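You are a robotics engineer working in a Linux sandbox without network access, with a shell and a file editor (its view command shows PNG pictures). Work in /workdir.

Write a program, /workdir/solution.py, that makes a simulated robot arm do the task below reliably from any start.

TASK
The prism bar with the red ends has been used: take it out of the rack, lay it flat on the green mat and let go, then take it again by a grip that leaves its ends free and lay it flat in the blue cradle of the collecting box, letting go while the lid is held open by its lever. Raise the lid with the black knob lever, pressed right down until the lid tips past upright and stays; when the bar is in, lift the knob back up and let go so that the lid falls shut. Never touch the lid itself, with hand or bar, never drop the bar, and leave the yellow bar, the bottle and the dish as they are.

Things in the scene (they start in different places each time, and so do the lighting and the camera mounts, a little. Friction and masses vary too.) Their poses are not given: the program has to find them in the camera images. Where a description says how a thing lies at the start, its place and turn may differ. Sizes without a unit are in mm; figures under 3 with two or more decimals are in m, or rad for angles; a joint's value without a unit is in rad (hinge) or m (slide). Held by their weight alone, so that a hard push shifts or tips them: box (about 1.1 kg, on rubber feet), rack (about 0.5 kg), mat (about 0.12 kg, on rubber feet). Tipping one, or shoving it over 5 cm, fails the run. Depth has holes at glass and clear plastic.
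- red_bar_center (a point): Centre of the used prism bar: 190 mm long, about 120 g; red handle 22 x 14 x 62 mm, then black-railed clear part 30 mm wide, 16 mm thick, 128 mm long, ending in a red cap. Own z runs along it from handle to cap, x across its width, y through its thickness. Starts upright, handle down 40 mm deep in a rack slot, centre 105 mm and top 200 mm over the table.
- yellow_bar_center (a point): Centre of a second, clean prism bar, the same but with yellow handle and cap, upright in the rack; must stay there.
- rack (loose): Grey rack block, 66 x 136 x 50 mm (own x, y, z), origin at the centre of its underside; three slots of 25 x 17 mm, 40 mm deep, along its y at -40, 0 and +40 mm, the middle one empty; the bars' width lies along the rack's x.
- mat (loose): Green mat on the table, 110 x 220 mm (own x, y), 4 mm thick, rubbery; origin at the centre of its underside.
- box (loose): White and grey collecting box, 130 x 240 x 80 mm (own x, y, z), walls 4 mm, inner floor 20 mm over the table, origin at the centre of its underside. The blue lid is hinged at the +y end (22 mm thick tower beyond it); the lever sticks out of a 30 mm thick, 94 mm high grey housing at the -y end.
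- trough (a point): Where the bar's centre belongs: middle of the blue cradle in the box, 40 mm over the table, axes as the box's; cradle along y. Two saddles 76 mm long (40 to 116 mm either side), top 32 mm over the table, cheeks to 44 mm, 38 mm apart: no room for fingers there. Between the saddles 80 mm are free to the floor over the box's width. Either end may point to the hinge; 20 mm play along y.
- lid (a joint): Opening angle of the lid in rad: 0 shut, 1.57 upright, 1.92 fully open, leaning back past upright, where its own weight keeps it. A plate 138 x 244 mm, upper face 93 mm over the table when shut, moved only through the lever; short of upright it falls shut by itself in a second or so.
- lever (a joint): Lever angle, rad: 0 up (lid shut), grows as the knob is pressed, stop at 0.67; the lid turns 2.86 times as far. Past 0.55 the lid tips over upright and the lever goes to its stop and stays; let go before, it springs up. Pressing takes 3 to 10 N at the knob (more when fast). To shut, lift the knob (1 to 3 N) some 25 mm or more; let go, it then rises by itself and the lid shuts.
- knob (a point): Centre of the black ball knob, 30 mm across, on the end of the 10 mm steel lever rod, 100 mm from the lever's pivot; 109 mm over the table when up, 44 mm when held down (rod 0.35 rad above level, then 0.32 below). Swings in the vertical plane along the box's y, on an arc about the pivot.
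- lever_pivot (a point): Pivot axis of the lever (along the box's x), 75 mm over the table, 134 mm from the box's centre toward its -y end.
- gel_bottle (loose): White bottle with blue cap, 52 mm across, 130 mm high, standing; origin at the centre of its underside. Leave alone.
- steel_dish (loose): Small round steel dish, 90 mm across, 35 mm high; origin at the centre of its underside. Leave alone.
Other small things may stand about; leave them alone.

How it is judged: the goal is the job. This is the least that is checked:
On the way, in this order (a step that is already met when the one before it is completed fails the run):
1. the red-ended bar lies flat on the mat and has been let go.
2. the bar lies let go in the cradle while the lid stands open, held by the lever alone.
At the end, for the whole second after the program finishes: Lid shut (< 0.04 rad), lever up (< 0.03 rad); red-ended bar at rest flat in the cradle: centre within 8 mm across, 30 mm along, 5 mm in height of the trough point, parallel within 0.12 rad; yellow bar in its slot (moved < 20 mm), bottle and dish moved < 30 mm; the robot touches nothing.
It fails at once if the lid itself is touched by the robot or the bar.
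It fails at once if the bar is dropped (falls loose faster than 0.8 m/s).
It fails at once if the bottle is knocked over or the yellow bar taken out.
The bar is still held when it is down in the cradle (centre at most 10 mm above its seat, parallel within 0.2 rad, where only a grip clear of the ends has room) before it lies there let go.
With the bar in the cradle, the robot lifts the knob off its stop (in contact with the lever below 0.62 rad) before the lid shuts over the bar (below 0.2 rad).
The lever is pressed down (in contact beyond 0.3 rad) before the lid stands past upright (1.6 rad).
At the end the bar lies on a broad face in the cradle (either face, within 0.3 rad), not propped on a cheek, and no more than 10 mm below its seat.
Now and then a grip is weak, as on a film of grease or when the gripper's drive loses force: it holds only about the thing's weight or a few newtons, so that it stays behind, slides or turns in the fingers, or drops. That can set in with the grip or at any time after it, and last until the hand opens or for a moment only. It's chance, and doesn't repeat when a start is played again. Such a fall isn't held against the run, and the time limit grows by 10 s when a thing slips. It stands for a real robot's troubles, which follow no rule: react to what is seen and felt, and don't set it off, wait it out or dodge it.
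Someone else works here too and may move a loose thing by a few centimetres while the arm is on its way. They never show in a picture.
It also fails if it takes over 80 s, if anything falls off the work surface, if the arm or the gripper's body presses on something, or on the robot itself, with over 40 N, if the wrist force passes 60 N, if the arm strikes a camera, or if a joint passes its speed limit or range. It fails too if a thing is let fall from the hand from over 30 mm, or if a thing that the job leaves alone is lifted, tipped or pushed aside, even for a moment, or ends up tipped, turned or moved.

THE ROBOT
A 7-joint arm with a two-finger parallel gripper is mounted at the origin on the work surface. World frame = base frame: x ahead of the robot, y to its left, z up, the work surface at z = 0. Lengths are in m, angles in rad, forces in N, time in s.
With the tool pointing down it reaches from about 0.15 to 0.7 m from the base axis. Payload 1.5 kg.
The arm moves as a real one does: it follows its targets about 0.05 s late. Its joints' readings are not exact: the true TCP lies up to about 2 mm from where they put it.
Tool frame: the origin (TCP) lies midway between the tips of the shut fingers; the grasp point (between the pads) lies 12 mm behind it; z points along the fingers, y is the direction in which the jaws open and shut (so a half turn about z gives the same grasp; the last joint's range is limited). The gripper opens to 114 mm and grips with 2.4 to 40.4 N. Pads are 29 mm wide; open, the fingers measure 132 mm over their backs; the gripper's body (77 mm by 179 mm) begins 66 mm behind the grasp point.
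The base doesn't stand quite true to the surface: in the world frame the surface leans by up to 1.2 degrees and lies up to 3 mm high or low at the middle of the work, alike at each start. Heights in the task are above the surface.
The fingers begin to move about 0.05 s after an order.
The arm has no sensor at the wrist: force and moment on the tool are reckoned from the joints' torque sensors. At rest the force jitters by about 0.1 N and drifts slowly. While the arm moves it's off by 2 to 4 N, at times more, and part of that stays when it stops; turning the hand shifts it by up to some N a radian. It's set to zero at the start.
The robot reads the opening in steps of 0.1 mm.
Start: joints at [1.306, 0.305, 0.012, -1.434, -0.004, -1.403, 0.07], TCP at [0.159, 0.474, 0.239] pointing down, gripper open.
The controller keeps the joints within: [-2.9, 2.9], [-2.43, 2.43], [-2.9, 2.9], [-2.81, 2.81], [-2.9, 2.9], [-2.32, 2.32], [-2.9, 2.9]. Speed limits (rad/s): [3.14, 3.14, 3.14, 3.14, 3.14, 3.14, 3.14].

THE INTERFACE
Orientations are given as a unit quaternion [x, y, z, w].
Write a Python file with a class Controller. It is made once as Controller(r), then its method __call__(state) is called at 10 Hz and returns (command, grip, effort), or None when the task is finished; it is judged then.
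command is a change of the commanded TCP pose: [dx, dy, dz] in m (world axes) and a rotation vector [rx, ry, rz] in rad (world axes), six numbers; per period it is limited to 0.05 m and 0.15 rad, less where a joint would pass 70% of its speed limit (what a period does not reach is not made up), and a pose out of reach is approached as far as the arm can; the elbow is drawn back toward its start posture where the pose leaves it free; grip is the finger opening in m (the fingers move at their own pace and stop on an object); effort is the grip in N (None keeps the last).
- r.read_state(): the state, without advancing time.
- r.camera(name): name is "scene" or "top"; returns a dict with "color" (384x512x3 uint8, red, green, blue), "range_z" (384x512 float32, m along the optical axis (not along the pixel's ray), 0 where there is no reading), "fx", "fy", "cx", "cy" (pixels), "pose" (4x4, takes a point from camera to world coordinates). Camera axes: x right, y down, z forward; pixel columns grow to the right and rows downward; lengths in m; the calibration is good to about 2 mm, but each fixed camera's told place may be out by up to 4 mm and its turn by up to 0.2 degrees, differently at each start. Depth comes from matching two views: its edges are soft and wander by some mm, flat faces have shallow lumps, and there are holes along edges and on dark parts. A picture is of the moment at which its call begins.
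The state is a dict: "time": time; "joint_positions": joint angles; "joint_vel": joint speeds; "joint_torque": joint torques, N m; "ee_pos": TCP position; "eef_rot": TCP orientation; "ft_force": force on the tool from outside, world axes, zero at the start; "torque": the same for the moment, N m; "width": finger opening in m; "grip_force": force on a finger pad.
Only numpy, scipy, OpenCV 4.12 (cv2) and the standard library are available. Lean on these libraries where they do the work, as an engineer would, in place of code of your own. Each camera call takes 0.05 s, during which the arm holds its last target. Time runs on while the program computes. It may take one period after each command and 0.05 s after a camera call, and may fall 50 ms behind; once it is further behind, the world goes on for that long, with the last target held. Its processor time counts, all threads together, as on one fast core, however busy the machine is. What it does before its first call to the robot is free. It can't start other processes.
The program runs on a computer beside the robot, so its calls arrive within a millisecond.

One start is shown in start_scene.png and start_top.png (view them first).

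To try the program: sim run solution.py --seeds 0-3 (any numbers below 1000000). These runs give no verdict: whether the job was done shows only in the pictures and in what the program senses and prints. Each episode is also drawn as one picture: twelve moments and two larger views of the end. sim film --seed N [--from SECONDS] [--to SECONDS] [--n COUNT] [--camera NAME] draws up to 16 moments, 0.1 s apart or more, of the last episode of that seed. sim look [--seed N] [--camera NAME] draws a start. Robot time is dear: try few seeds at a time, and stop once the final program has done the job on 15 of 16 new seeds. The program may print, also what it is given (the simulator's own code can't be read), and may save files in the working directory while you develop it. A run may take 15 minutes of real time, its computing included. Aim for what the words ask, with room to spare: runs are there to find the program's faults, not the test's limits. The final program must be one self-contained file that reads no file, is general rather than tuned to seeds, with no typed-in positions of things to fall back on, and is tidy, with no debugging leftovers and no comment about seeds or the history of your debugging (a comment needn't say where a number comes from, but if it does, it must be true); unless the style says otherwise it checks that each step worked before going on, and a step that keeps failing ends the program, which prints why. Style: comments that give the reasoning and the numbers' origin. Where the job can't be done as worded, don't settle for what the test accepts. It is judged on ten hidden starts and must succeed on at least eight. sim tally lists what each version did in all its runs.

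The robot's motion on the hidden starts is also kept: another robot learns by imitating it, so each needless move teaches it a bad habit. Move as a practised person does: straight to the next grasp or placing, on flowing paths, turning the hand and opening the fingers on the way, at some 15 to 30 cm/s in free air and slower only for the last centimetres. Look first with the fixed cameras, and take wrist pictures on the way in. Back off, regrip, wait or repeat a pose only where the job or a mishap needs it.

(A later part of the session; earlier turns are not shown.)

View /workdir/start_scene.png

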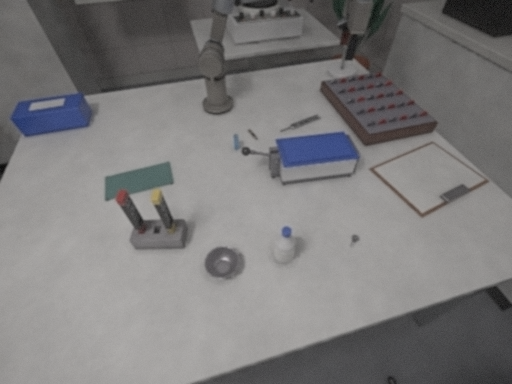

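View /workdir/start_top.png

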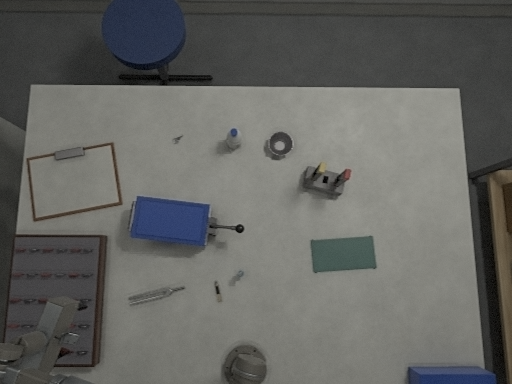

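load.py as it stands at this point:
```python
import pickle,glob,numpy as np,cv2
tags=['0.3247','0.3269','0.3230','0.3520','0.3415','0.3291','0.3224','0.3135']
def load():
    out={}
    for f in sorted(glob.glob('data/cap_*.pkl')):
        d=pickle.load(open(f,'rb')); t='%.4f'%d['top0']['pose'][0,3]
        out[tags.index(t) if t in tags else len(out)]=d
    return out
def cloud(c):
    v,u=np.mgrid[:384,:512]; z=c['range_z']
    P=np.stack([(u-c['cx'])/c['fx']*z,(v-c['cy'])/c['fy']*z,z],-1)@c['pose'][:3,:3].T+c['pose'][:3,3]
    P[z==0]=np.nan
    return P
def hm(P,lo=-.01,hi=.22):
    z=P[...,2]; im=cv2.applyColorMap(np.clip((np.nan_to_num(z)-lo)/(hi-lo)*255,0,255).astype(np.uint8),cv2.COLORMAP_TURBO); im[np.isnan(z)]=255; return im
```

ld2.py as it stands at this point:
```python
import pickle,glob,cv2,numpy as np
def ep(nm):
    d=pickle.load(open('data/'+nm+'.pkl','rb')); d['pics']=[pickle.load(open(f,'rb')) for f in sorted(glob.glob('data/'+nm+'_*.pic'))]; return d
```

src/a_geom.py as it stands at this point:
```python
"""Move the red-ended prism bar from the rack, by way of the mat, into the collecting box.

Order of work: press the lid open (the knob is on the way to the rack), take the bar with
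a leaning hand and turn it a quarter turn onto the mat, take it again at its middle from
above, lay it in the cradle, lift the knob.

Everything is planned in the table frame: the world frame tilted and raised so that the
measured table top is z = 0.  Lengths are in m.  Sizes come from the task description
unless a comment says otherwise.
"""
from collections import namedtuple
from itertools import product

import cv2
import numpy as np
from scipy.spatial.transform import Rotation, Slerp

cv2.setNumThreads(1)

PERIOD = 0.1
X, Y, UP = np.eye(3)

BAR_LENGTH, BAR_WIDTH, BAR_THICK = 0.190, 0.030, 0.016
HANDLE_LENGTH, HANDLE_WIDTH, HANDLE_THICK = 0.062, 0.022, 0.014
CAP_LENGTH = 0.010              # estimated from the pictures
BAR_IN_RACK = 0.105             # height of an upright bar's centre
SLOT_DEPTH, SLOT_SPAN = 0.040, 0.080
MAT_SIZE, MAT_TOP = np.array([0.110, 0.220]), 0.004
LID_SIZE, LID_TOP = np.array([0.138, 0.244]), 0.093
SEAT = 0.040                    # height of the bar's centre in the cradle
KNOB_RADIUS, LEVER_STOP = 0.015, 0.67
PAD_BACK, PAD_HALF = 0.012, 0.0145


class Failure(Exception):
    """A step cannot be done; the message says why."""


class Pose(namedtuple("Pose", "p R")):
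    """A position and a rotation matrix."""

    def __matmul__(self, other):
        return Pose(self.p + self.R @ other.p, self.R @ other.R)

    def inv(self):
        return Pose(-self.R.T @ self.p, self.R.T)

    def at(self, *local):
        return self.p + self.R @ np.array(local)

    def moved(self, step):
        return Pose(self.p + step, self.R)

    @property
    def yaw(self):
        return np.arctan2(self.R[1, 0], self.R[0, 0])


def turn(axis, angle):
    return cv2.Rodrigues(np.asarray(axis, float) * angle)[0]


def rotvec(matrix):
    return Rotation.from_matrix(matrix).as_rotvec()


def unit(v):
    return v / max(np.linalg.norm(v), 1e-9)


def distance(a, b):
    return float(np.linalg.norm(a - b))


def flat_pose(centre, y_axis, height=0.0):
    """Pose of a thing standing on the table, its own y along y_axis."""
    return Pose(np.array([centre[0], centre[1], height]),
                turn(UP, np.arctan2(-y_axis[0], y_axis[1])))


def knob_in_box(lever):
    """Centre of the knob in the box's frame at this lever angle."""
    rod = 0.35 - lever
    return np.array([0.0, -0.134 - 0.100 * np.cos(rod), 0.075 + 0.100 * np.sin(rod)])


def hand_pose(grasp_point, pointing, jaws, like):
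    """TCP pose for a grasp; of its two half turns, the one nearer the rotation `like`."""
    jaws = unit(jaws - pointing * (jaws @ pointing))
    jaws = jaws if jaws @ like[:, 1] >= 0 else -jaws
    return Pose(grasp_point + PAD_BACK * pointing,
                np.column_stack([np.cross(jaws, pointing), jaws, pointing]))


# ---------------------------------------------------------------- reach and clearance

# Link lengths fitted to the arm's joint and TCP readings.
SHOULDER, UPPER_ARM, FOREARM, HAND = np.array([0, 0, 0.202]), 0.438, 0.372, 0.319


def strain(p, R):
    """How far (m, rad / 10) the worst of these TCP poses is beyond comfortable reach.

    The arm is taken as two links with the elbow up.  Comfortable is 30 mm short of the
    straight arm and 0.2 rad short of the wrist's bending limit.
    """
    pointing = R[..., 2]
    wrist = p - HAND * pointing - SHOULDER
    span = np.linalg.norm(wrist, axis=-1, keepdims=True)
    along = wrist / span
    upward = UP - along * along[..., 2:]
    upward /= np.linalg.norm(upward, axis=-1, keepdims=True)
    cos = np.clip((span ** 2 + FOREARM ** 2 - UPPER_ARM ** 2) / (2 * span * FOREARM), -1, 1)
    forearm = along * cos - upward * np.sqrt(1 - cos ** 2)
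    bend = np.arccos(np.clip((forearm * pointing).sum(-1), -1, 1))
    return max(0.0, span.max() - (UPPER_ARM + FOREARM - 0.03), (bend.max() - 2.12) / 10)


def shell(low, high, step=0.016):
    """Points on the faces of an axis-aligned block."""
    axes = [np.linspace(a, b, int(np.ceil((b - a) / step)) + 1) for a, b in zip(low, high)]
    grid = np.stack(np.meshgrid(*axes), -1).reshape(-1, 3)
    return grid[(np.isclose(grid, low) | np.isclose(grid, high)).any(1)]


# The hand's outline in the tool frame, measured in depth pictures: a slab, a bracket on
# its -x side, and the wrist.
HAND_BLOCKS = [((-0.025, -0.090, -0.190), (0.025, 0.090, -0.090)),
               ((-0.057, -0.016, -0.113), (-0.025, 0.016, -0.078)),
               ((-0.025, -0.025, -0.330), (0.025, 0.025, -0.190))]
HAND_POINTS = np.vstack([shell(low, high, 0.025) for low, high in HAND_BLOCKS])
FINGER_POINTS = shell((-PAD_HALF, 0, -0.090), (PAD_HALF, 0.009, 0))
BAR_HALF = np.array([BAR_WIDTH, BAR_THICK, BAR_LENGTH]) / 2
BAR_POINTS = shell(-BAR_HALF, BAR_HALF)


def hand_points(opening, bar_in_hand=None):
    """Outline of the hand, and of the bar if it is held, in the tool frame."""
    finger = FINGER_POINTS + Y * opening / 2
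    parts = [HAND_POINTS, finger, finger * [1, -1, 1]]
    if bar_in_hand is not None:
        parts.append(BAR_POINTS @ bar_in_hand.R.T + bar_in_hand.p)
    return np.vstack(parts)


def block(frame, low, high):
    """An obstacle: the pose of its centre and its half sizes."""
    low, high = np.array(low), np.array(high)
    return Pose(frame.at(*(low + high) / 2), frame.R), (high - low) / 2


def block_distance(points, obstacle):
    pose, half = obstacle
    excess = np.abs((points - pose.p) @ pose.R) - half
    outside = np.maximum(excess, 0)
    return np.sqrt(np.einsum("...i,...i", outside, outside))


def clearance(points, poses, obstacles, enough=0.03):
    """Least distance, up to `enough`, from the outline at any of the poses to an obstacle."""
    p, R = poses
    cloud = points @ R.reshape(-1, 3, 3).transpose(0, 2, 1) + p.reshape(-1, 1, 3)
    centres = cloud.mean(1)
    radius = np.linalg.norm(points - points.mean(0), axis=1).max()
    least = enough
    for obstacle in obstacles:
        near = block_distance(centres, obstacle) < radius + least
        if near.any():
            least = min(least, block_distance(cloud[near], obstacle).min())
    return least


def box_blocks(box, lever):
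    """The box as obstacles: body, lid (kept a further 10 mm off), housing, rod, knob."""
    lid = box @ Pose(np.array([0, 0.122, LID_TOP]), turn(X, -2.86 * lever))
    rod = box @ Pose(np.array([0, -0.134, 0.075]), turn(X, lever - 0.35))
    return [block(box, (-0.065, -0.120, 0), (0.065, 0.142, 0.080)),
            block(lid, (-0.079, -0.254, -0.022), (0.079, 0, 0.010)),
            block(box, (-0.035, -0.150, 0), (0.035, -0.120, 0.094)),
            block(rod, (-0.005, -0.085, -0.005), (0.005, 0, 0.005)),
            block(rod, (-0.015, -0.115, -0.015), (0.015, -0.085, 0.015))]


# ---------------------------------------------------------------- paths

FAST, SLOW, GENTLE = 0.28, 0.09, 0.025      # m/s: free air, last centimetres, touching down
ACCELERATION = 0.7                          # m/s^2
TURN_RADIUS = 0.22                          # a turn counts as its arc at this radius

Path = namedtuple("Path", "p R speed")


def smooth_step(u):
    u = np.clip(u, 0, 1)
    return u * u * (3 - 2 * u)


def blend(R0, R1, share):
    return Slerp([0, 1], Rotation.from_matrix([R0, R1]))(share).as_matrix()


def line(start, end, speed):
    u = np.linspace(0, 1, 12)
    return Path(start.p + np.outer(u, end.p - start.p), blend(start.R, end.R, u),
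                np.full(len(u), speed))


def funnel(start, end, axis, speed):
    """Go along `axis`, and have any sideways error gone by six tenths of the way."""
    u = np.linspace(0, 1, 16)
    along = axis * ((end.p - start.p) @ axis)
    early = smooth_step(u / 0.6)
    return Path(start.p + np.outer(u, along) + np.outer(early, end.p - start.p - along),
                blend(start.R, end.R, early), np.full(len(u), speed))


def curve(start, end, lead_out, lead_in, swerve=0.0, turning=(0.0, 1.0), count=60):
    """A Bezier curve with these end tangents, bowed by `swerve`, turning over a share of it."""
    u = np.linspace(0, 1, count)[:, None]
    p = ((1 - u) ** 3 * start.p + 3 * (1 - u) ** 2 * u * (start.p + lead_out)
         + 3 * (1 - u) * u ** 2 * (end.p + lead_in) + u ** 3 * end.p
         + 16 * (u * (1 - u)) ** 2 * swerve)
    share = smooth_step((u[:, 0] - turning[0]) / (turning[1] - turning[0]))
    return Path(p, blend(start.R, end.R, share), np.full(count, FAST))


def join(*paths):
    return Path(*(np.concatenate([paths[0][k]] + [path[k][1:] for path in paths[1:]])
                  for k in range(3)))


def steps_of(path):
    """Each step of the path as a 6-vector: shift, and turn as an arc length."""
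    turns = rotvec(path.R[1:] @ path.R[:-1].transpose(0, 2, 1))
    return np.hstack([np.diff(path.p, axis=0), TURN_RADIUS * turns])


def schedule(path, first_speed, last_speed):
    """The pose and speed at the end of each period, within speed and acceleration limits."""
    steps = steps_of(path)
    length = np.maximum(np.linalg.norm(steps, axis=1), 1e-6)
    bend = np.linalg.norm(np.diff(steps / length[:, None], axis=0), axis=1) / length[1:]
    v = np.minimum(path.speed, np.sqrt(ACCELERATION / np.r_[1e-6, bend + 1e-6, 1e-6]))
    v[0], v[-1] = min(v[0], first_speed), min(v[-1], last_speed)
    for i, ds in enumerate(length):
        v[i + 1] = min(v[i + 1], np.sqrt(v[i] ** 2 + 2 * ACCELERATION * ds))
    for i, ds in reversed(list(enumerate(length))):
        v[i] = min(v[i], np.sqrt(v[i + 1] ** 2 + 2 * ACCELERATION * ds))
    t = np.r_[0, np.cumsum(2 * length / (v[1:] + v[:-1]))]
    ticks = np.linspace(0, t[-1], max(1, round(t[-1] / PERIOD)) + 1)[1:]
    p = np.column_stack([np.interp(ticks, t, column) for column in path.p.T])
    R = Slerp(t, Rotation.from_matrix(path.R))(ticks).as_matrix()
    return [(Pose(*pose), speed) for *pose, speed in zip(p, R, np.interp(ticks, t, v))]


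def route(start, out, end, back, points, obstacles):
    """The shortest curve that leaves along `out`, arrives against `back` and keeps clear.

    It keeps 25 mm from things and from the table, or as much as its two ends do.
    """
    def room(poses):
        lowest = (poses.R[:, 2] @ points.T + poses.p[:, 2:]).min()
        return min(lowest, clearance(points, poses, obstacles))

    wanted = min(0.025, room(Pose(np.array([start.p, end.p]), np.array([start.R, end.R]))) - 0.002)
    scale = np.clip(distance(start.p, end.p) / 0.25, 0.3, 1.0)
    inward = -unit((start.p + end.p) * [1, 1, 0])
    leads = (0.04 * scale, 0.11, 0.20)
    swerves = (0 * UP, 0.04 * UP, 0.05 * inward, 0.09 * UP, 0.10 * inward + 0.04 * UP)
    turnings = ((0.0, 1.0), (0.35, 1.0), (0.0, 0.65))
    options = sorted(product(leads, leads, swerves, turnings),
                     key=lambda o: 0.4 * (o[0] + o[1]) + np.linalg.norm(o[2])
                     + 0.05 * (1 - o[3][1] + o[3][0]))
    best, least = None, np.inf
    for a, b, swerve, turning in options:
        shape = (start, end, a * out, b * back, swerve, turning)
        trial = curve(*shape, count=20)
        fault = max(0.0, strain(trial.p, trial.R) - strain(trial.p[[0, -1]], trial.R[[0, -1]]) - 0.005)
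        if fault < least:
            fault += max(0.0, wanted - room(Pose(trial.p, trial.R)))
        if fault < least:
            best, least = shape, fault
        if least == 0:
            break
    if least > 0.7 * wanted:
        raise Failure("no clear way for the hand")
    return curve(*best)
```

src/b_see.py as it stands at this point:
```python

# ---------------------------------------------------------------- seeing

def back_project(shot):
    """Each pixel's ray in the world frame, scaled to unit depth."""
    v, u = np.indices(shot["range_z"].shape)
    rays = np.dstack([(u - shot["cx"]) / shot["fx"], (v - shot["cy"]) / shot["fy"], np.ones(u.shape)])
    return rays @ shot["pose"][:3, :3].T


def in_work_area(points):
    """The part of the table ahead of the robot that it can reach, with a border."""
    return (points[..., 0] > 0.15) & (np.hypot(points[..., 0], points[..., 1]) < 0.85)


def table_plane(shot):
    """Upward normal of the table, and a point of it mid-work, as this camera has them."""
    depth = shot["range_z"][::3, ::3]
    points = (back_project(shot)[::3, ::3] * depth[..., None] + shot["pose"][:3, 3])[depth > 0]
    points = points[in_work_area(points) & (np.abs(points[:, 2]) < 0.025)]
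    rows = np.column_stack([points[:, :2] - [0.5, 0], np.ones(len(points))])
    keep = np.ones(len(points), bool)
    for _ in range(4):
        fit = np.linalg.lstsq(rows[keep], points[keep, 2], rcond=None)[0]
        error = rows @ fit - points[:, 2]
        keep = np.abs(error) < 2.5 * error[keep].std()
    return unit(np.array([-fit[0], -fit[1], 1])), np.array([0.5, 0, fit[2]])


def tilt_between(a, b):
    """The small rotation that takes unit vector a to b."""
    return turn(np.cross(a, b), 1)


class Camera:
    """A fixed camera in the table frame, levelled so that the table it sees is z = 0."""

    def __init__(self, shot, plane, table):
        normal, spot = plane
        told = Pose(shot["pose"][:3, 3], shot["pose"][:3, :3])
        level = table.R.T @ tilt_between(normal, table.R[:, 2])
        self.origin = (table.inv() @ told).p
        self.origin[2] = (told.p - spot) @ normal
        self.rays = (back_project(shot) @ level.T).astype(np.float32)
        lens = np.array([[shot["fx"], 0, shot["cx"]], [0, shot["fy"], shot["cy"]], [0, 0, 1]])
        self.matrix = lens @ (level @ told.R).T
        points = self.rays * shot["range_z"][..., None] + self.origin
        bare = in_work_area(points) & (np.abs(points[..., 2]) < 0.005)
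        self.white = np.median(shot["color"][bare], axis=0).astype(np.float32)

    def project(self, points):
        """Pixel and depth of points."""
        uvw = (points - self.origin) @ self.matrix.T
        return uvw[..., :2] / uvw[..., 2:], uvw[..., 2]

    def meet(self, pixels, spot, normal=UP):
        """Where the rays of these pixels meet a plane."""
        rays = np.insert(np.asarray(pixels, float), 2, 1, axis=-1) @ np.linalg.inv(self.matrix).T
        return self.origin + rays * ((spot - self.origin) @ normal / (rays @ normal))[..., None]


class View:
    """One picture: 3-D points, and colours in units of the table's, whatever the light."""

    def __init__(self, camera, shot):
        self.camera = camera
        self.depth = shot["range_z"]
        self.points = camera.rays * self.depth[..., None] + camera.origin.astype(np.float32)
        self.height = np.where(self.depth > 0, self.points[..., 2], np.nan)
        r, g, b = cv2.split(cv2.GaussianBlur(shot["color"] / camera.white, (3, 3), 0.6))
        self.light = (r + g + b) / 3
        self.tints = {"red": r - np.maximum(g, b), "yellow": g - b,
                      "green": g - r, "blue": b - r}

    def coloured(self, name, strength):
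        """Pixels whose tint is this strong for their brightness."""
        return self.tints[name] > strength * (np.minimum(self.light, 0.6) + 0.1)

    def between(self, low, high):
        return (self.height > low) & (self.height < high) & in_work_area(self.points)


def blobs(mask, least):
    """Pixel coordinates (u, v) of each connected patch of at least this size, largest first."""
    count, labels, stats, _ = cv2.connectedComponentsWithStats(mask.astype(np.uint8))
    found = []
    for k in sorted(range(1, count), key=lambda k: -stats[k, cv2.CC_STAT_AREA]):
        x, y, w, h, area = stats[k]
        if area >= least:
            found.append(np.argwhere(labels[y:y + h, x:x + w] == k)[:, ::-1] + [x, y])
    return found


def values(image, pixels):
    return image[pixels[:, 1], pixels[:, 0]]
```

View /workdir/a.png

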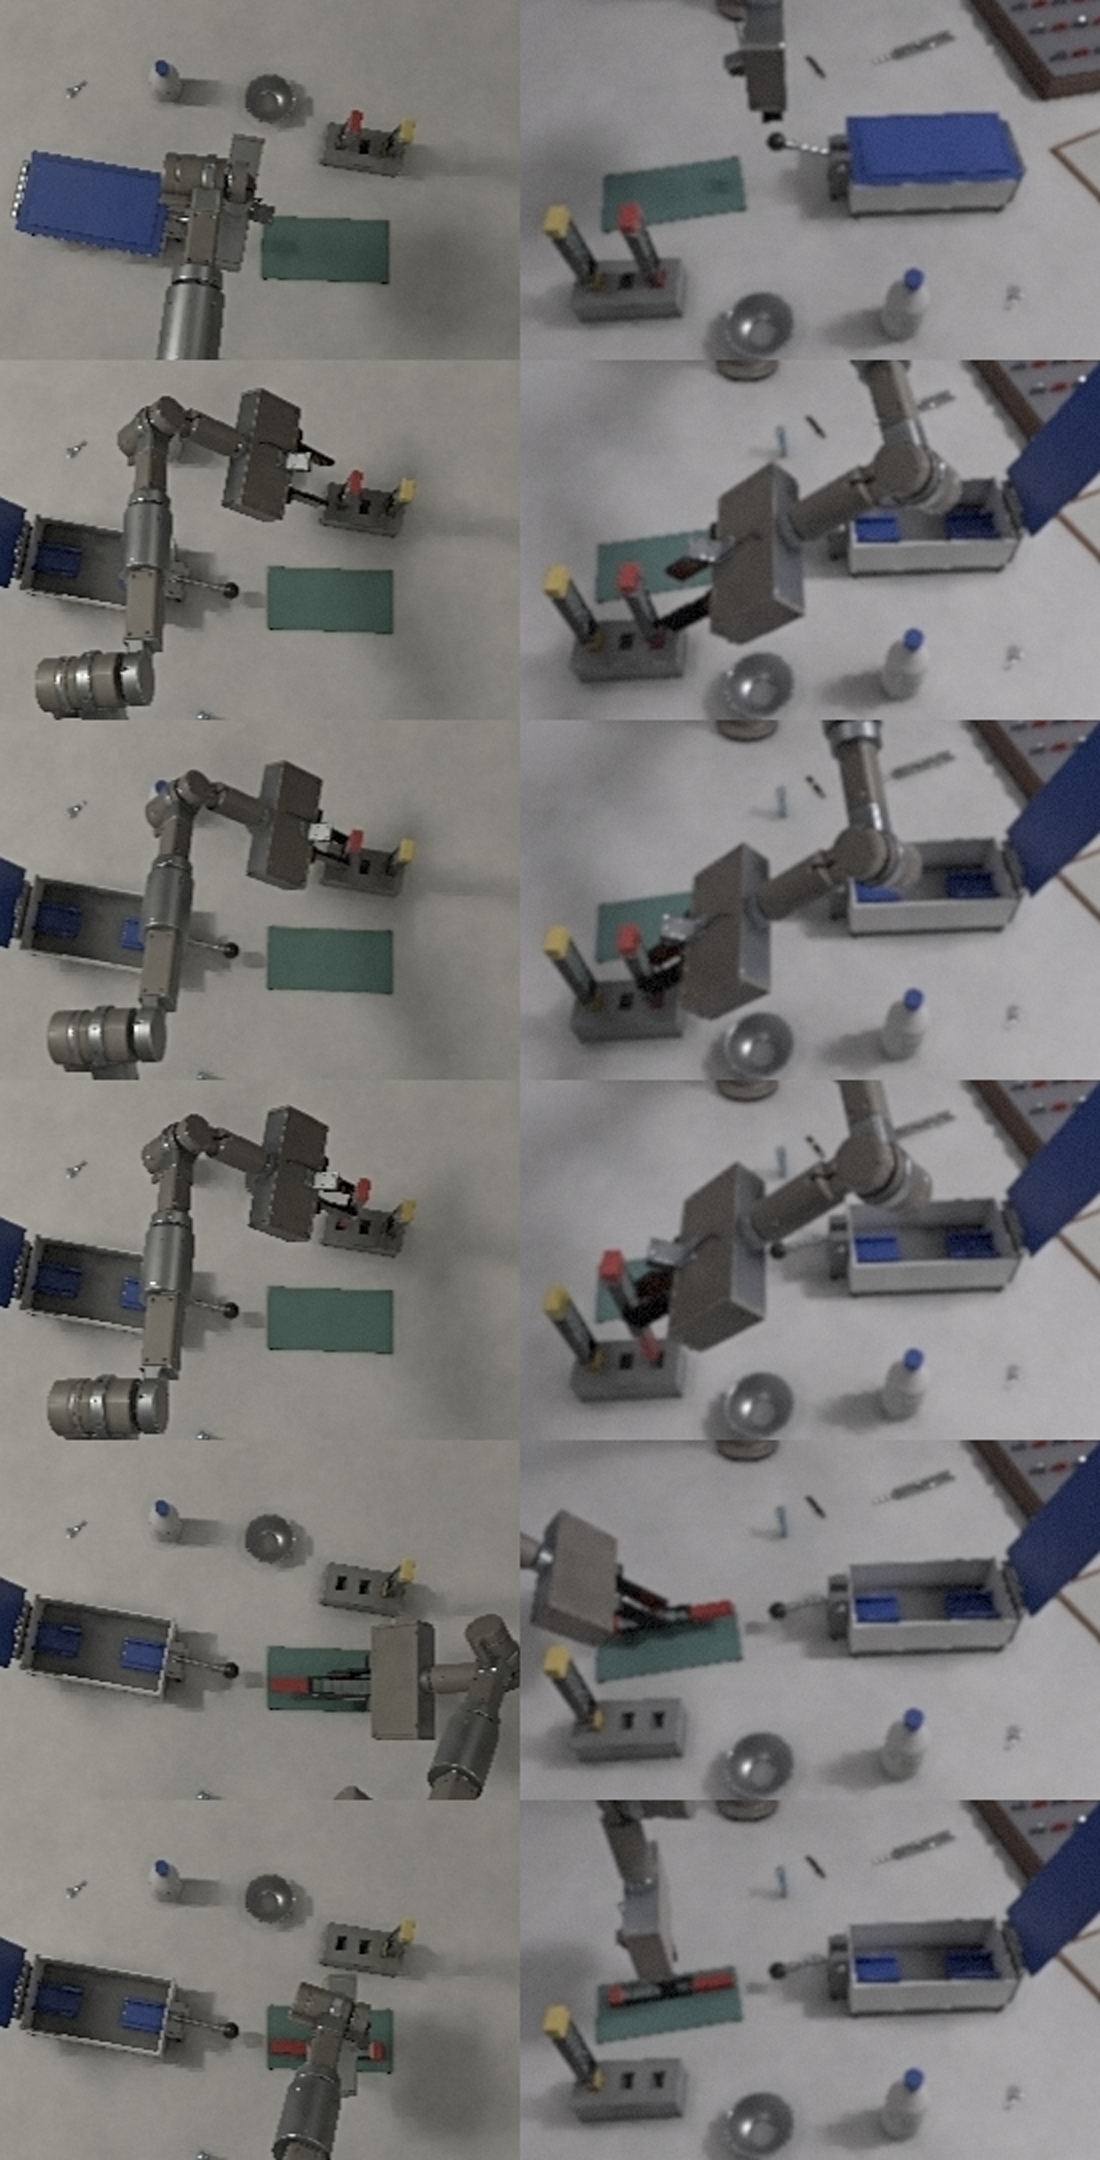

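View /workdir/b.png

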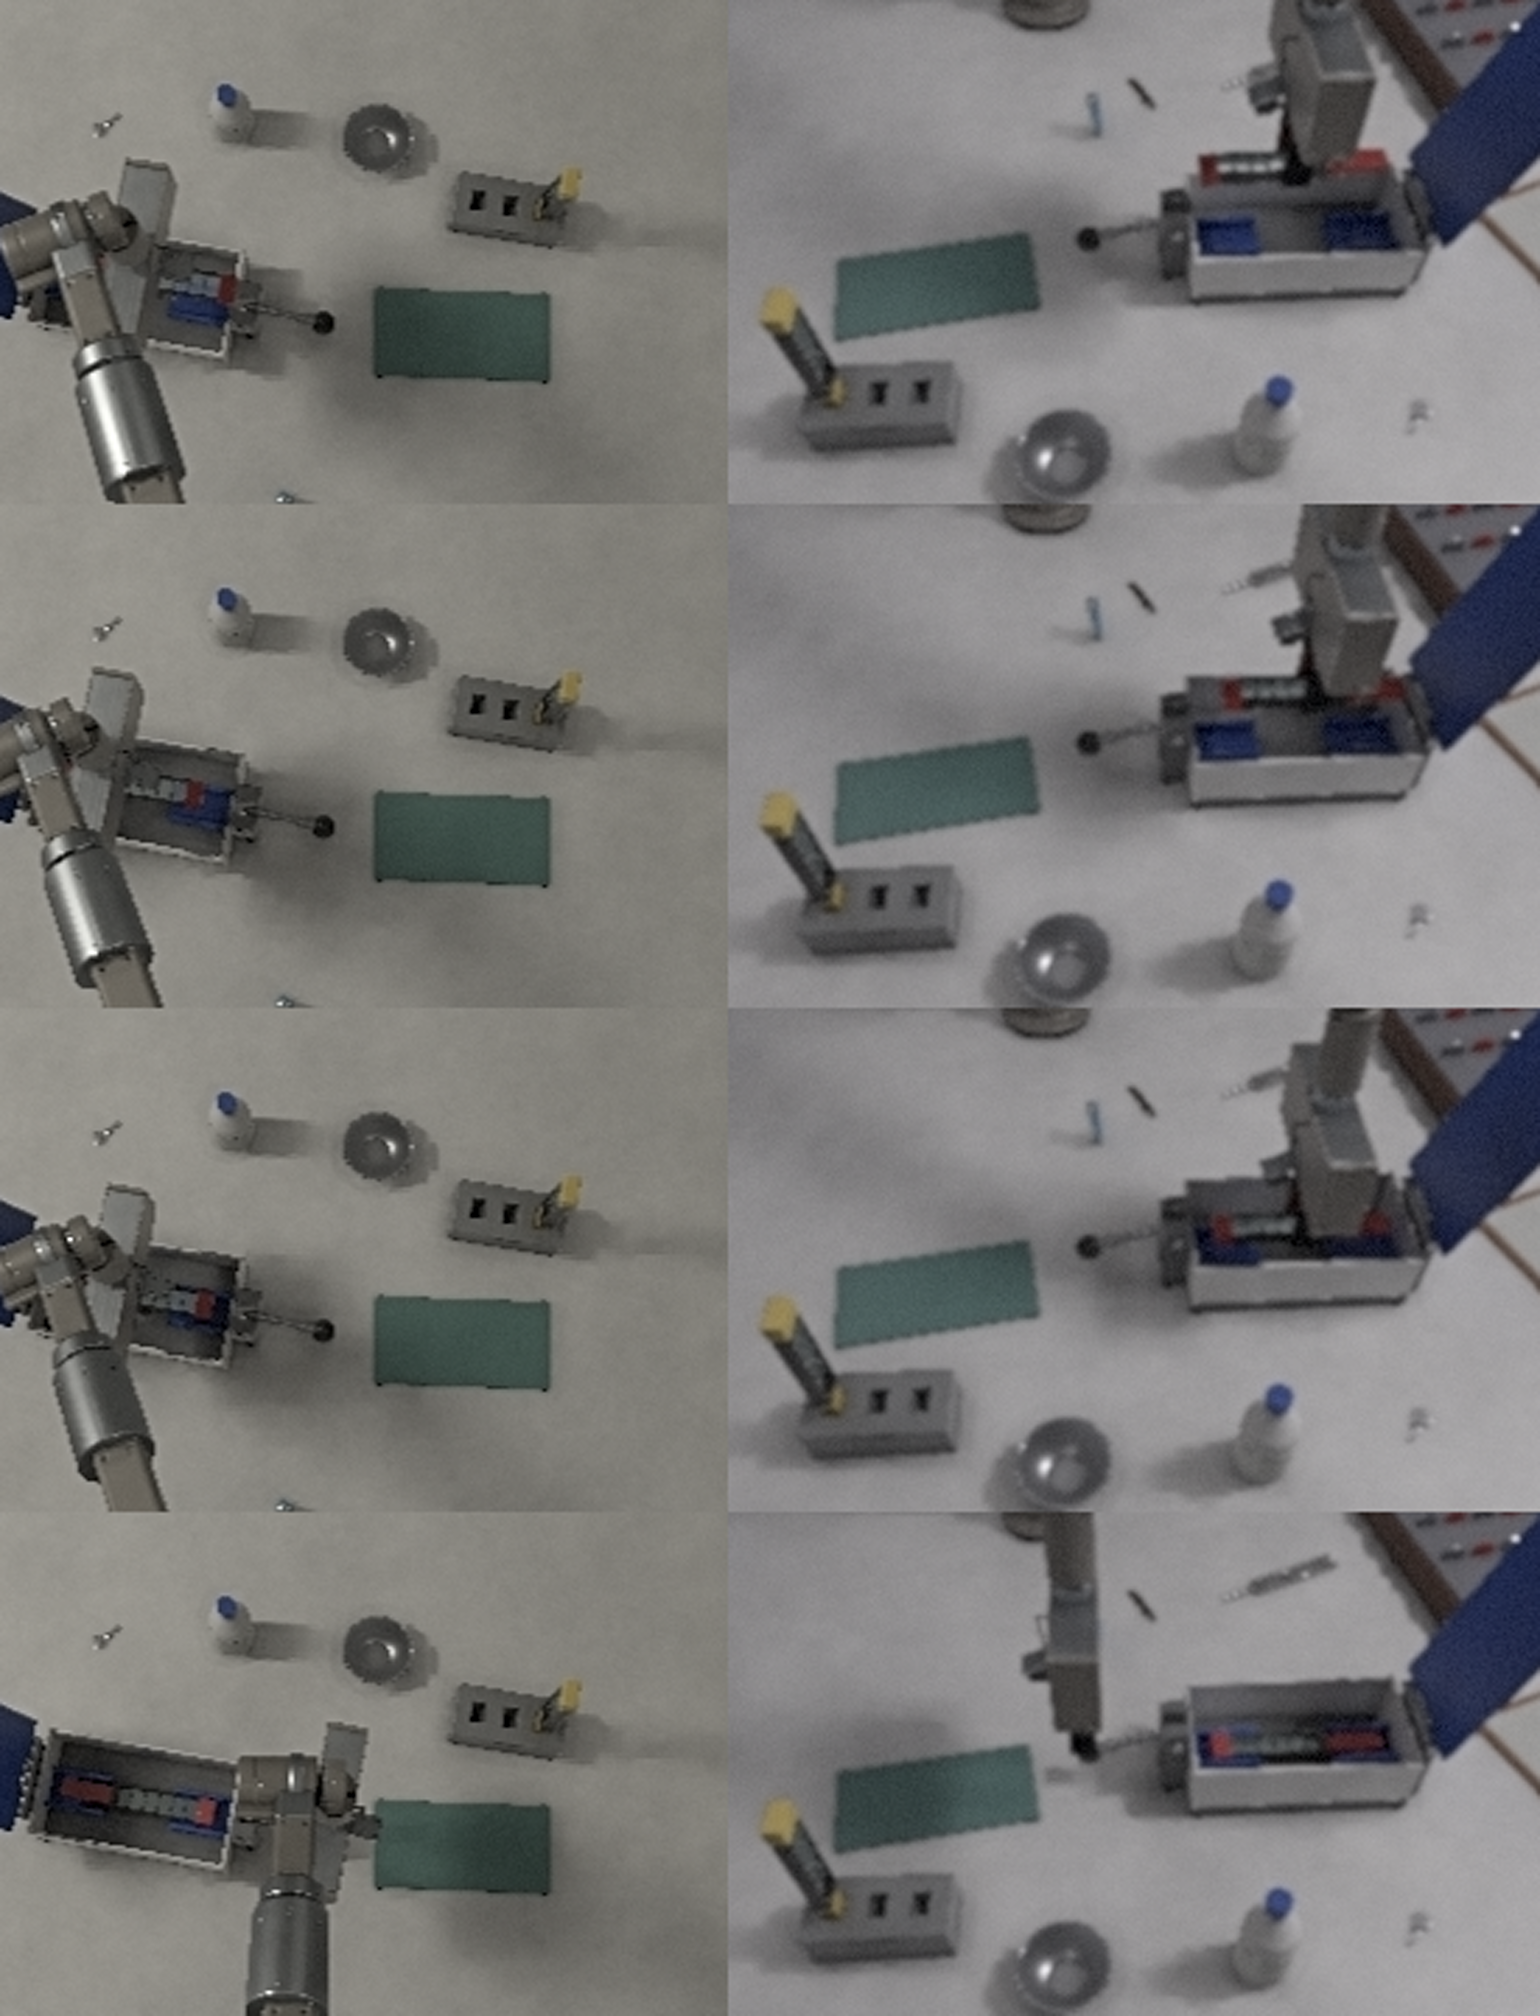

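```bash
cd /workdir; python3 - <<'E'
s=open('src/a_geom.py').read()
s=s.replace("import numpy as np\n","import numpy as np\nfrom scipy.optimize import least_squares\n")
s=s.replace("from scipy.spatial.transform import Rotation, Slerp\n","from scipy.spatial.transform import Rotation, Slerp\nfrom scipy.special import expit\n")
s=s.replace("CAP_LENGTH = 0.010 ","CAP_LENGTH = 0.018 ")
open('src/a_geom.py','w').write(s)
s=open('src/b_see.py').read()
s=s[:s.index('class View')]+'''class View:
    """One picture: 3-D points, and colours in units of the table's, whatever the light."""

    def __init__(self, camera, shot):
        self.camera = camera
        self.depth = shot["range_z"]
        self.points = camera.rays * self.depth[..., None] + camera.origin.astype(np.float32)
        self.height = cv2.medianBlur(np.where(self.depth > 0, self.points[..., 2], np.float32(-1)), 3)
        self.rgb = cv2.split(cv2.GaussianBlur(shot["color"] / camera.white, (3, 3), 0.6))
        self.light = sum(self.rgb) / 3

    def tint(self, colour):
        """How strong a colour is at each pixel, in units of what counts as that colour.

        Shade scales a tint, so dark pixels are judged against their brightness; glare only
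        adds white, so bright ones are not.
        """
        r, g, b = self.rgb
        more, less, least = {"red": (r, g, 0.20), "yellow": (g, b, 0.15),
                             "green": (g, r, 0.08), "blue": (b, r, 0.20)}[colour]
        return (more - less) / (least * (np.minimum(self.light, 0.6) + 0.1))

    def cloud(self, colour):
        """The measured points of a colour, and their rays."""
        mask = (self.tint(colour) > 1.25) & (self.depth > 0)
        return self.points[mask].astype(float), self.camera.rays[mask]


def blobs(mask, least):
    """Pixel coordinates (u, v) of each connected patch of at least this size, largest first."""
    count, labels, stats, _ = cv2.connectedComponentsWithStats(mask.astype(np.uint8))
    found = []
    for k in sorted(range(1, count), key=lambda k: -stats[k, cv2.CC_STAT_AREA]):
        x, y, w, h, area = stats[k]
        if area >= least:
            found.append(np.argwhere(labels[y:y + h, x:x + w] == k)[:, ::-1] + [x, y])
    return found


def values(image, pixels):
    return image[pixels[:, 1], pixels[:, 0]]


def grow(mask, pixels):
    return cv2.dilate(mask.astype(np.uint8), np.ones((2 * pixels + 1,) * 2, np.uint8)) > 0


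# A flat coloured shape: rectangles (y of centre, width, length) along a thing's y axis,
# the height of their middle and of their top.  Outlines in colour are much sharper than in
# depth, so shapes are fitted to colour, and depth only says which pixels are hidden.
# The saddles' width and the lid's thickness are estimated from the pictures.
Patch = namedtuple("Patch", "colour rectangles height top")
MAT = Patch("green", [(0, *MAT_SIZE)], 0.003, MAT_TOP)
LID = Patch("blue", [(0, *LID_SIZE)], 0.087, LID_TOP)
SADDLES = Patch("blue", [(-0.078, 0.050, 0.076), (0.078, 0.050, 0.076)], 0.036, 0.044)
RED_ENDS = [((HANDLE_LENGTH - BAR_LENGTH) / 2, HANDLE_WIDTH, HANDLE_LENGTH),
            ((BAR_LENGTH - CAP_LENGTH) / 2, BAR_WIDTH, CAP_LENGTH)]


def fit_patch(view, patch, guess, search=0.05, may_turn=True):
    """Pose of a patch near `guess`, and the share of it in view; (None, 0) if it isn't there."""
    camera = view.camera
    half = np.array([max(w for _, w, _ in patch.rectangles) / 2 + search,
                     max(abs(y) + l / 2 for y, _, l in patch.rectangles) + search])
    corners, _ = camera.project(np.array([guess.at(x * half[0], y * half[1], patch.height)
                                          for x, y in product((-1, 1), repeat=2)]))
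    u0, v0 = np.maximum(corners.min(0).astype(int), 0)
    u1, v1 = np.minimum(corners.max(0).astype(int) + 1, view.depth.shape[::-1])
    pixels = np.mgrid[u0:u1, v0:v1].reshape(2, -1).T
    if half[0] > 0.09:
        pixels = pixels[pixels.sum(1) % 3 == 0]     # a large shape needs fewer
    spots = ((camera.meet(pixels, patch.height * UP) - guess.p) @ guess.R)[:, :2]
    near = (np.abs(spots) < half).all(1)
    pixels, all_spots = pixels[near], spots[near]
    seen = ~values(grow((view.height > patch.top + 0.012) | (view.height < -0.5), 1), pixels)
    spots, tint = all_spots[seen], values(view.tint(patch.colour), pixels[seen])
    if (tint > 1).sum() < 20:
        return None, 0.0
    inside = np.clip(2 * tint / np.median(tint[tint > 1]) - 0.5, 0, 1)

    def shape(change, softness, at):
        c, s = np.cos(change[2] * may_turn), np.sin(change[2] * may_turn)
        x, y = ((at - change[:2]) @ np.array([[c, -s], [s, c]])).T
        depth = np.max([np.minimum(w / 2 - np.abs(x), l / 2 - np.abs(y - centre))
                        for centre, w, l in patch.rectangles], axis=0)
        return expit(depth / softness)

    def misfit(change, softness):
        # The second part holds to the guess whatever the picture leaves open.
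        return np.r_[shape(change, softness, spots) - inside, change / [0.03, 0.03, 0.3]]

    change = np.zeros(3)
    for softness in (0.006, 0.0013):
        change = least_squares(misfit, change, args=(softness,), method="lm",
                               x_scale=[0.01, 0.01, 0.1], ftol=1e-3).x
    model = shape(change, 0.0013, all_spots) > 0.5
    found = inside > 0.5
    if (model[seen] & found).sum() < 0.65 * (model[seen] | found).sum():
        return None, 0.0
    return (Pose(guess.at(*change[:2], 0), guess.R @ turn(UP, change[2] * may_turn)),
            seen[model].mean())


def find_patch(view, patch):
    """Search the work area for a one-rectangle patch."""
    size = np.array(patch.rectangles[0][1:])
    for pixels in blobs(view.tint(patch.colour) > 1, 300):
        spots = view.camera.meet(pixels, patch.height * UP)
        spread, axes = np.linalg.eigh(np.cov(spots[:, :2].T))
        if (in_work_area(spots.mean(0)) and np.abs(np.sqrt(12 * spread) - size).max() < 0.04
                and abs(np.median(values(view.height, pixels)) - patch.top) < 0.015):
            return fit_patch(view, patch, flat_pose(spots.mean(0), axes[:, 1]))[0]
    return None


def find_cap(view, colour, near=None):
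    """Centre of an upright bar's cap, if it is in full view."""
    top = BAR_IN_RACK + BAR_LENGTH / 2
    tint = view.tint(colour)
    for pixels in blobs((tint > 1) & ((view.height > top - 0.05) | (view.height < -0.5)), 15):
        spot = view.camera.meet(pixels.mean(0), (top - CAP_LENGTH / 2) * UP)
        if (np.mean(np.abs(values(view.height, pixels) - top + 0.005) < 0.015) < 0.4
                or not in_work_area(spot) or (near is not None and distance(spot[:2], near[:2]) > 0.07)):
            continue
        # Judge the outline on the colour alone, since the depth's edges wander.
        (u0, v0), (u1, v1) = np.maximum(pixels.min(0) - 3, 0), pixels.max(0) + 4
        window = np.s_[v0:v1, u0:u1]
        if np.mean(view.height[window] > top + 0.02) > 0.02:
            continue
        weight = np.clip(2 * tint[window] / np.median(values(tint, pixels)) - 0.5, 0, 1)
        m = cv2.moments(weight)
        return view.camera.meet([u0 + m["m10"] / m["m00"], v0 + m["m01"] / m["m00"]],
                                (top - CAP_LENGTH / 2) * UP)
    return None


def lid_angle(view, box):
    """The lid's opening angle, from the blue points in its sweep; None if too few show."""
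    x, y, z = ((view.cloud("blue")[0] - box.at(0, 0.122, LID_TOP)) @ box.R).T
    on_lid = (np.abs(x) < 0.07) & (np.abs(np.hypot(y, z) - 0.17) < 0.07) & (z > -0.015)
    return np.median(np.arctan2(z, -y)[on_lid]) if on_lid.sum() > 150 else None


# Red points are pushed 5 mm along their rays into the bar and compared with these cores of
# the handle and the cap, so that a fit cannot take the near face for the far one.
RED_CORES = [(Pose(centre * UP, np.eye(3)), np.array([width / 2, 0.003, length / 2 - 0.002]))
             for centre, width, length in RED_ENDS]


def red_points(views, centre, radius, hand, opening):
    """Red points near `centre`, without those on the fingers, whose pads are reddish."""
    found = []
    for view in views:
        points, rays = view.cloud("red")
        fingers = [block(hand, (-0.016, side * (opening / 2 + 0.005) - 0.006, -0.095),
                         (0.016, side * (opening / 2 + 0.005) + 0.006, 0)) for side in (-1, 1)]
        keep = ((np.linalg.norm(points - centre, axis=1) < radius)
                & (np.minimum(*(block_distance(points, f) for f in fingers)) > 0.005))
        found.append((points + 0.005 * rays / np.linalg.norm(rays, axis=1, keepdims=True))[keep])
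    return np.vstack(found)


def end_distances(points, bar):
    """Distances of the points to the bar's handle (row 0) and to its cap (row 1)."""
    local = (points - bar.p) @ bar.R
    return np.array([block_distance(local, core) for core in RED_CORES])


def fit_bar(points, pose_of, starts, spread):
    """The bar pose that best explains the red points; `spread` scales the pull to no change."""
    points = points[::len(points) // 200 + 1]

    def misfit(change):
        miss = end_distances(points, pose_of(change)).min(0)
        return np.r_[np.sqrt(np.log1p((miss / 0.004) ** 2)), change / spread]

    start = min(starts, key=lambda change: np.sum(misfit(np.array(change)) ** 2))
    return pose_of(least_squares(misfit, start, method="lm", x_scale=spread, ftol=1e-3).x)


def level_bar(centre, axis):
    """Pose of a bar along `axis` whose width is level."""
    across = unit(np.cross(UP, axis))
    return Pose(centre, np.column_stack([across, np.cross(axis, across), axis]))


def fit_loose_bar(points, guess):
    """Pose of a lying or leaning bar near `guess`, and the support for its less seen end."""
    def pose_of(change):
        return level_bar(guess.p + change[:3], unit(guess.R @ [change[3], change[4], 1]))

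    points = points[end_distances(points, guess).min(0) < 0.03]
    if len(points) < 20:
        return guess, 0
    bar = fit_bar(points, pose_of, [np.zeros(5)], np.array([0.01, 0.01, 0.01, 0.1, 0.1]))
    return bar, (end_distances(points, bar) < 0.005).sum(1).min()

'''
open('src/b_see.py','w').write(s)
E
cat src/a_geom.py src/b_see.py > lib.py; cat > t2.py <<'E'
from load import load
from ld2 import ep
from lib import *
import time,sys
np.set_printoptions(precision=1,suppress=True,linewidth=220,floatmode='fixed')
def setup(sh):
    pl={n:table_plane(sh[n]) for n in sh}
    nrm=unit(sum(p[0] for p in pl.values())); spot=sum(p[1] for p in pl.values())/2
    Rt=tilt_between(UP,nrm); table=Pose(spot-Rt@[.5,0,0],Rt)
    return table,{n:Camera(sh[n],pl[n],table) for n in sh}
def ny(p): return p if p is None or p.R[1,1]>0 else Pose(p.p,p.R@turn(UP,np.pi))
def df(a,b): return np.full(3,np.nan) if a is None or b is None else np.r_[(a.p-b.p)[:2]*1e3,np.degrees(a.yaw-b.yaw)]
def knob(v,box,a):
    c=box.at(*knob_in_box(a)); uv,z=v.camera.project(c); u,w=uv.astype(int); m=(v.light[w-9:w+10,u-9:u+10]<.42).astype(np.uint8)
    m=cv2.morphologyEx(m,cv2.MORPH_OPEN,cv2.getStructuringElement(cv2.MORPH_ELLIPSE,(5,5))); 
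    if not m.any(): return np.full(2,np.nan)
    return ((v.camera.meet(np.argwhere(m).mean(0)[::-1]+[u-9,w-9],c)-c)@box.R)[:2]*1e3
if __name__=='__main__':
  D=load(); A=[]
  for i in sorted(D):
    sh={n:D[i][n+'0'] for n in('top','scene')}; table,cams=setup(sh); t=time.time(); v=[View(cams[n],sh[n]) for n in sh]
    L=[ny(find_patch(x,LID)) for x in v]; M=[ny(find_patch(x,MAT)) for x in v]; C=[[find_cap(x,c) for x in v] for c in('red','yellow')]; t=time.time()-t
    cd=[np.full(2,np.nan) if c[0] is None or c[1] is None else (c[1]-c[0])[:2]*1e3 for c in C]
    k=[knob(x,l,0) if l else np.full(2,np.nan) for x,l in zip(v,L)]
    A.append(np.r_[df(L[1],L[0]),df(M[1],M[0]),cd[0],cd[1],k[0],k[1]]); print(i,A[-1],[x is None for x in(L[0],M[0],C[0][0],C[1][0])],'%.3f'%t,lid_angle(v[1],L[0]).round(3))
  print(np.nanmean(A,0),np.nanstd(A,0))
E
OMP_NUM_THREADS=1 python3 t2.py
```

```text
0 [ 0.3 -4.7  0.3  1.5 -3.4  0.2 -1.0 -3.3 -1.6 -3.6  nan  nan  nan  nan] [False, False, False, False] 0.084 -0.002
1 [ 3.2  1.8  0.1  3.8 -1.7  0.1  1.7 -2.2  1.0 -1.9  3.6 -6.4 -0.6 -5.6] [False, False, False, False] 0.066 -0.003
2 [-3.3 -0.7  0.3 -2.8  0.4  0.0 -4.5  0.6 -5.5  1.2 -4.1 -3.3  5.3 -2.7] [False, False, False, False] 0.053 -0.004
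3 [ 0.6  3.2  0.3  1.7  2.1  0.2  1.5  2.8  2.3  2.5 -3.7 -3.0  nan  nan] [False, False, False, False] 0.058 -0.005
4 [ 3.3 -1.3  0.3  nan  nan  nan  3.6 -1.7  2.3 -1.8  nan  nan  nan  nan] [False, False, False, False] 0.048 -0.002
5 [ 0.7 -1.0  0.3  nan  nan  nan  2.4  0.2  3.0 -1.1  5.1 -2.7  1.8 -2.9] [False, False, False, False] 0.046 -0.004
6 [ 3.9 -3.9  0.3  2.0 -6.8 -0.2  2.6 -3.1  1.0 -5.0  nan  nan  0.2 -1.2] [False, False, False, False] 0.052 -0.004
7 [ 0.3  5.5  0.4 -1.3  3.5 -0.2 -1.9  2.9 -1.3  2.5 -4.7 -4.7  nan  nan] [False, False, False, False] 0.052 -0.003
8 [-4.8 -5.2  0.2 -3.0 -7.0  0.8 -4.8 -2.8 -4.5 -2.1  nan  nan  4.2 -4.0] [False, False, False, False] 0.050 -0.005
9 [ 2.5  4.2  0.1  nan  nan  nan -0.5  3.7  1.4  2.5  4.9 -2.8  2.3 -1.6] [False, False, False, False] 0.046 -0.004
10 [ 1.8  1.3  0.7  nan  nan  nan -1.2  2.4 -1.9  2.0  nan  nan  nan  nan] [False, False, False, False] 0.044 -0.004
11 [ 0.7 -0.1 -0.1  0.8 -0.8  0.6  1.8 -0.3  0.7  0.3  3.0  3.2  3.2  0.3] [False, False, False, False] 0.047 -0.004
12 [-6.0  1.3  0.3 -6.6 -1.2  0.2 -8.3 -1.2 -8.9 -1.0  nan  nan  1.2 -4.9] [False, False, False, False] 0.048 -0.001
13 [-0.4  1.3  0.1  1.5 -1.6  0.1 -6.1 -1.1 -3.8 -2.0  nan  nan  2.1  1.6] [False, False, False, False] 0.055 -0.006
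14 [-1.6 -4.9 -0.2  nan  nan  nan -1.4 -4.3 -1.7 -3.7 -3.6  0.9  nan  nan] [False, False, False, False] 0.045 -0.004
15 [-0.1 -0.1  0.1 -1.6 -0.7  0.0 -3.9 -0.7 -4.4 -1.5  nan  nan  3.1  0.7] [False, False, False, False] 0.049 -0.005
16 [ 1.7 -1.2  0.6  2.5 -0.7  0.1  1.1 -1.0 -0.9 -0.4  nan  nan  1.7 -2.0] [False, False, False, False] 0.048 -0.003
17 [ 0.6  4.5  0.1  nan  nan  nan -3.2  3.4 -2.6  4.7  1.2  3.3  4.9  1.3] [False, False, False, False] 0.042 -0.002
18 [-3.2 -0.5 -0.7 -3.2 -1.5  0.8 -3.2 -1.0 -3.7  0.2  nan  nan  4.1 -0.2] [False, False, False, False] 0.048 -0.001
19 [-3.8 -0.5  0.2  nan  nan  nan -7.3 -1.8 -5.3 -2.2  nan  nan  1.3 -1.1] [False, False, False, False] 0.046 -0.004
20 [-2.3  1.1  0.1 -5.3  2.1  0.3 -5.8  2.3 -3.6  1.2  nan  nan  1.6 -0.6] [False, False, False, False] 0.045 -0.005
21 [ 2.4  4.6 -0.1  3.1  3.1  0.4  2.9  3.9  1.3  3.8 -5.5 -2.4  nan  nan] [False, False, False, False] 0.042 -0.004
22 [-3.7 -3.2 -0.2 -3.6 -4.0 -0.3 -5.3 -3.8 -5.1 -3.9  nan  nan -0.3 -4.0] [False, False, False, False] 0.048 -0.002
23 [-0.4  2.3  0.3  1.4  3.3  1.0 -0.7  4.0 -0.1  2.8 -3.8 -1.0  nan  nan] [False, False, False, False] 0.047 -0.007
[-0.3  0.2  0.2 -0.5 -0.9  0.2 -1.7 -0.1 -1.7 -0.3 -0.7 -1.7  2.3 -1.7] [2.7 3.0 0.3 3.0 3.1 0.4 3.4 2.6 3.0 2.6 4.0 2.9 1.7 2.1]
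```

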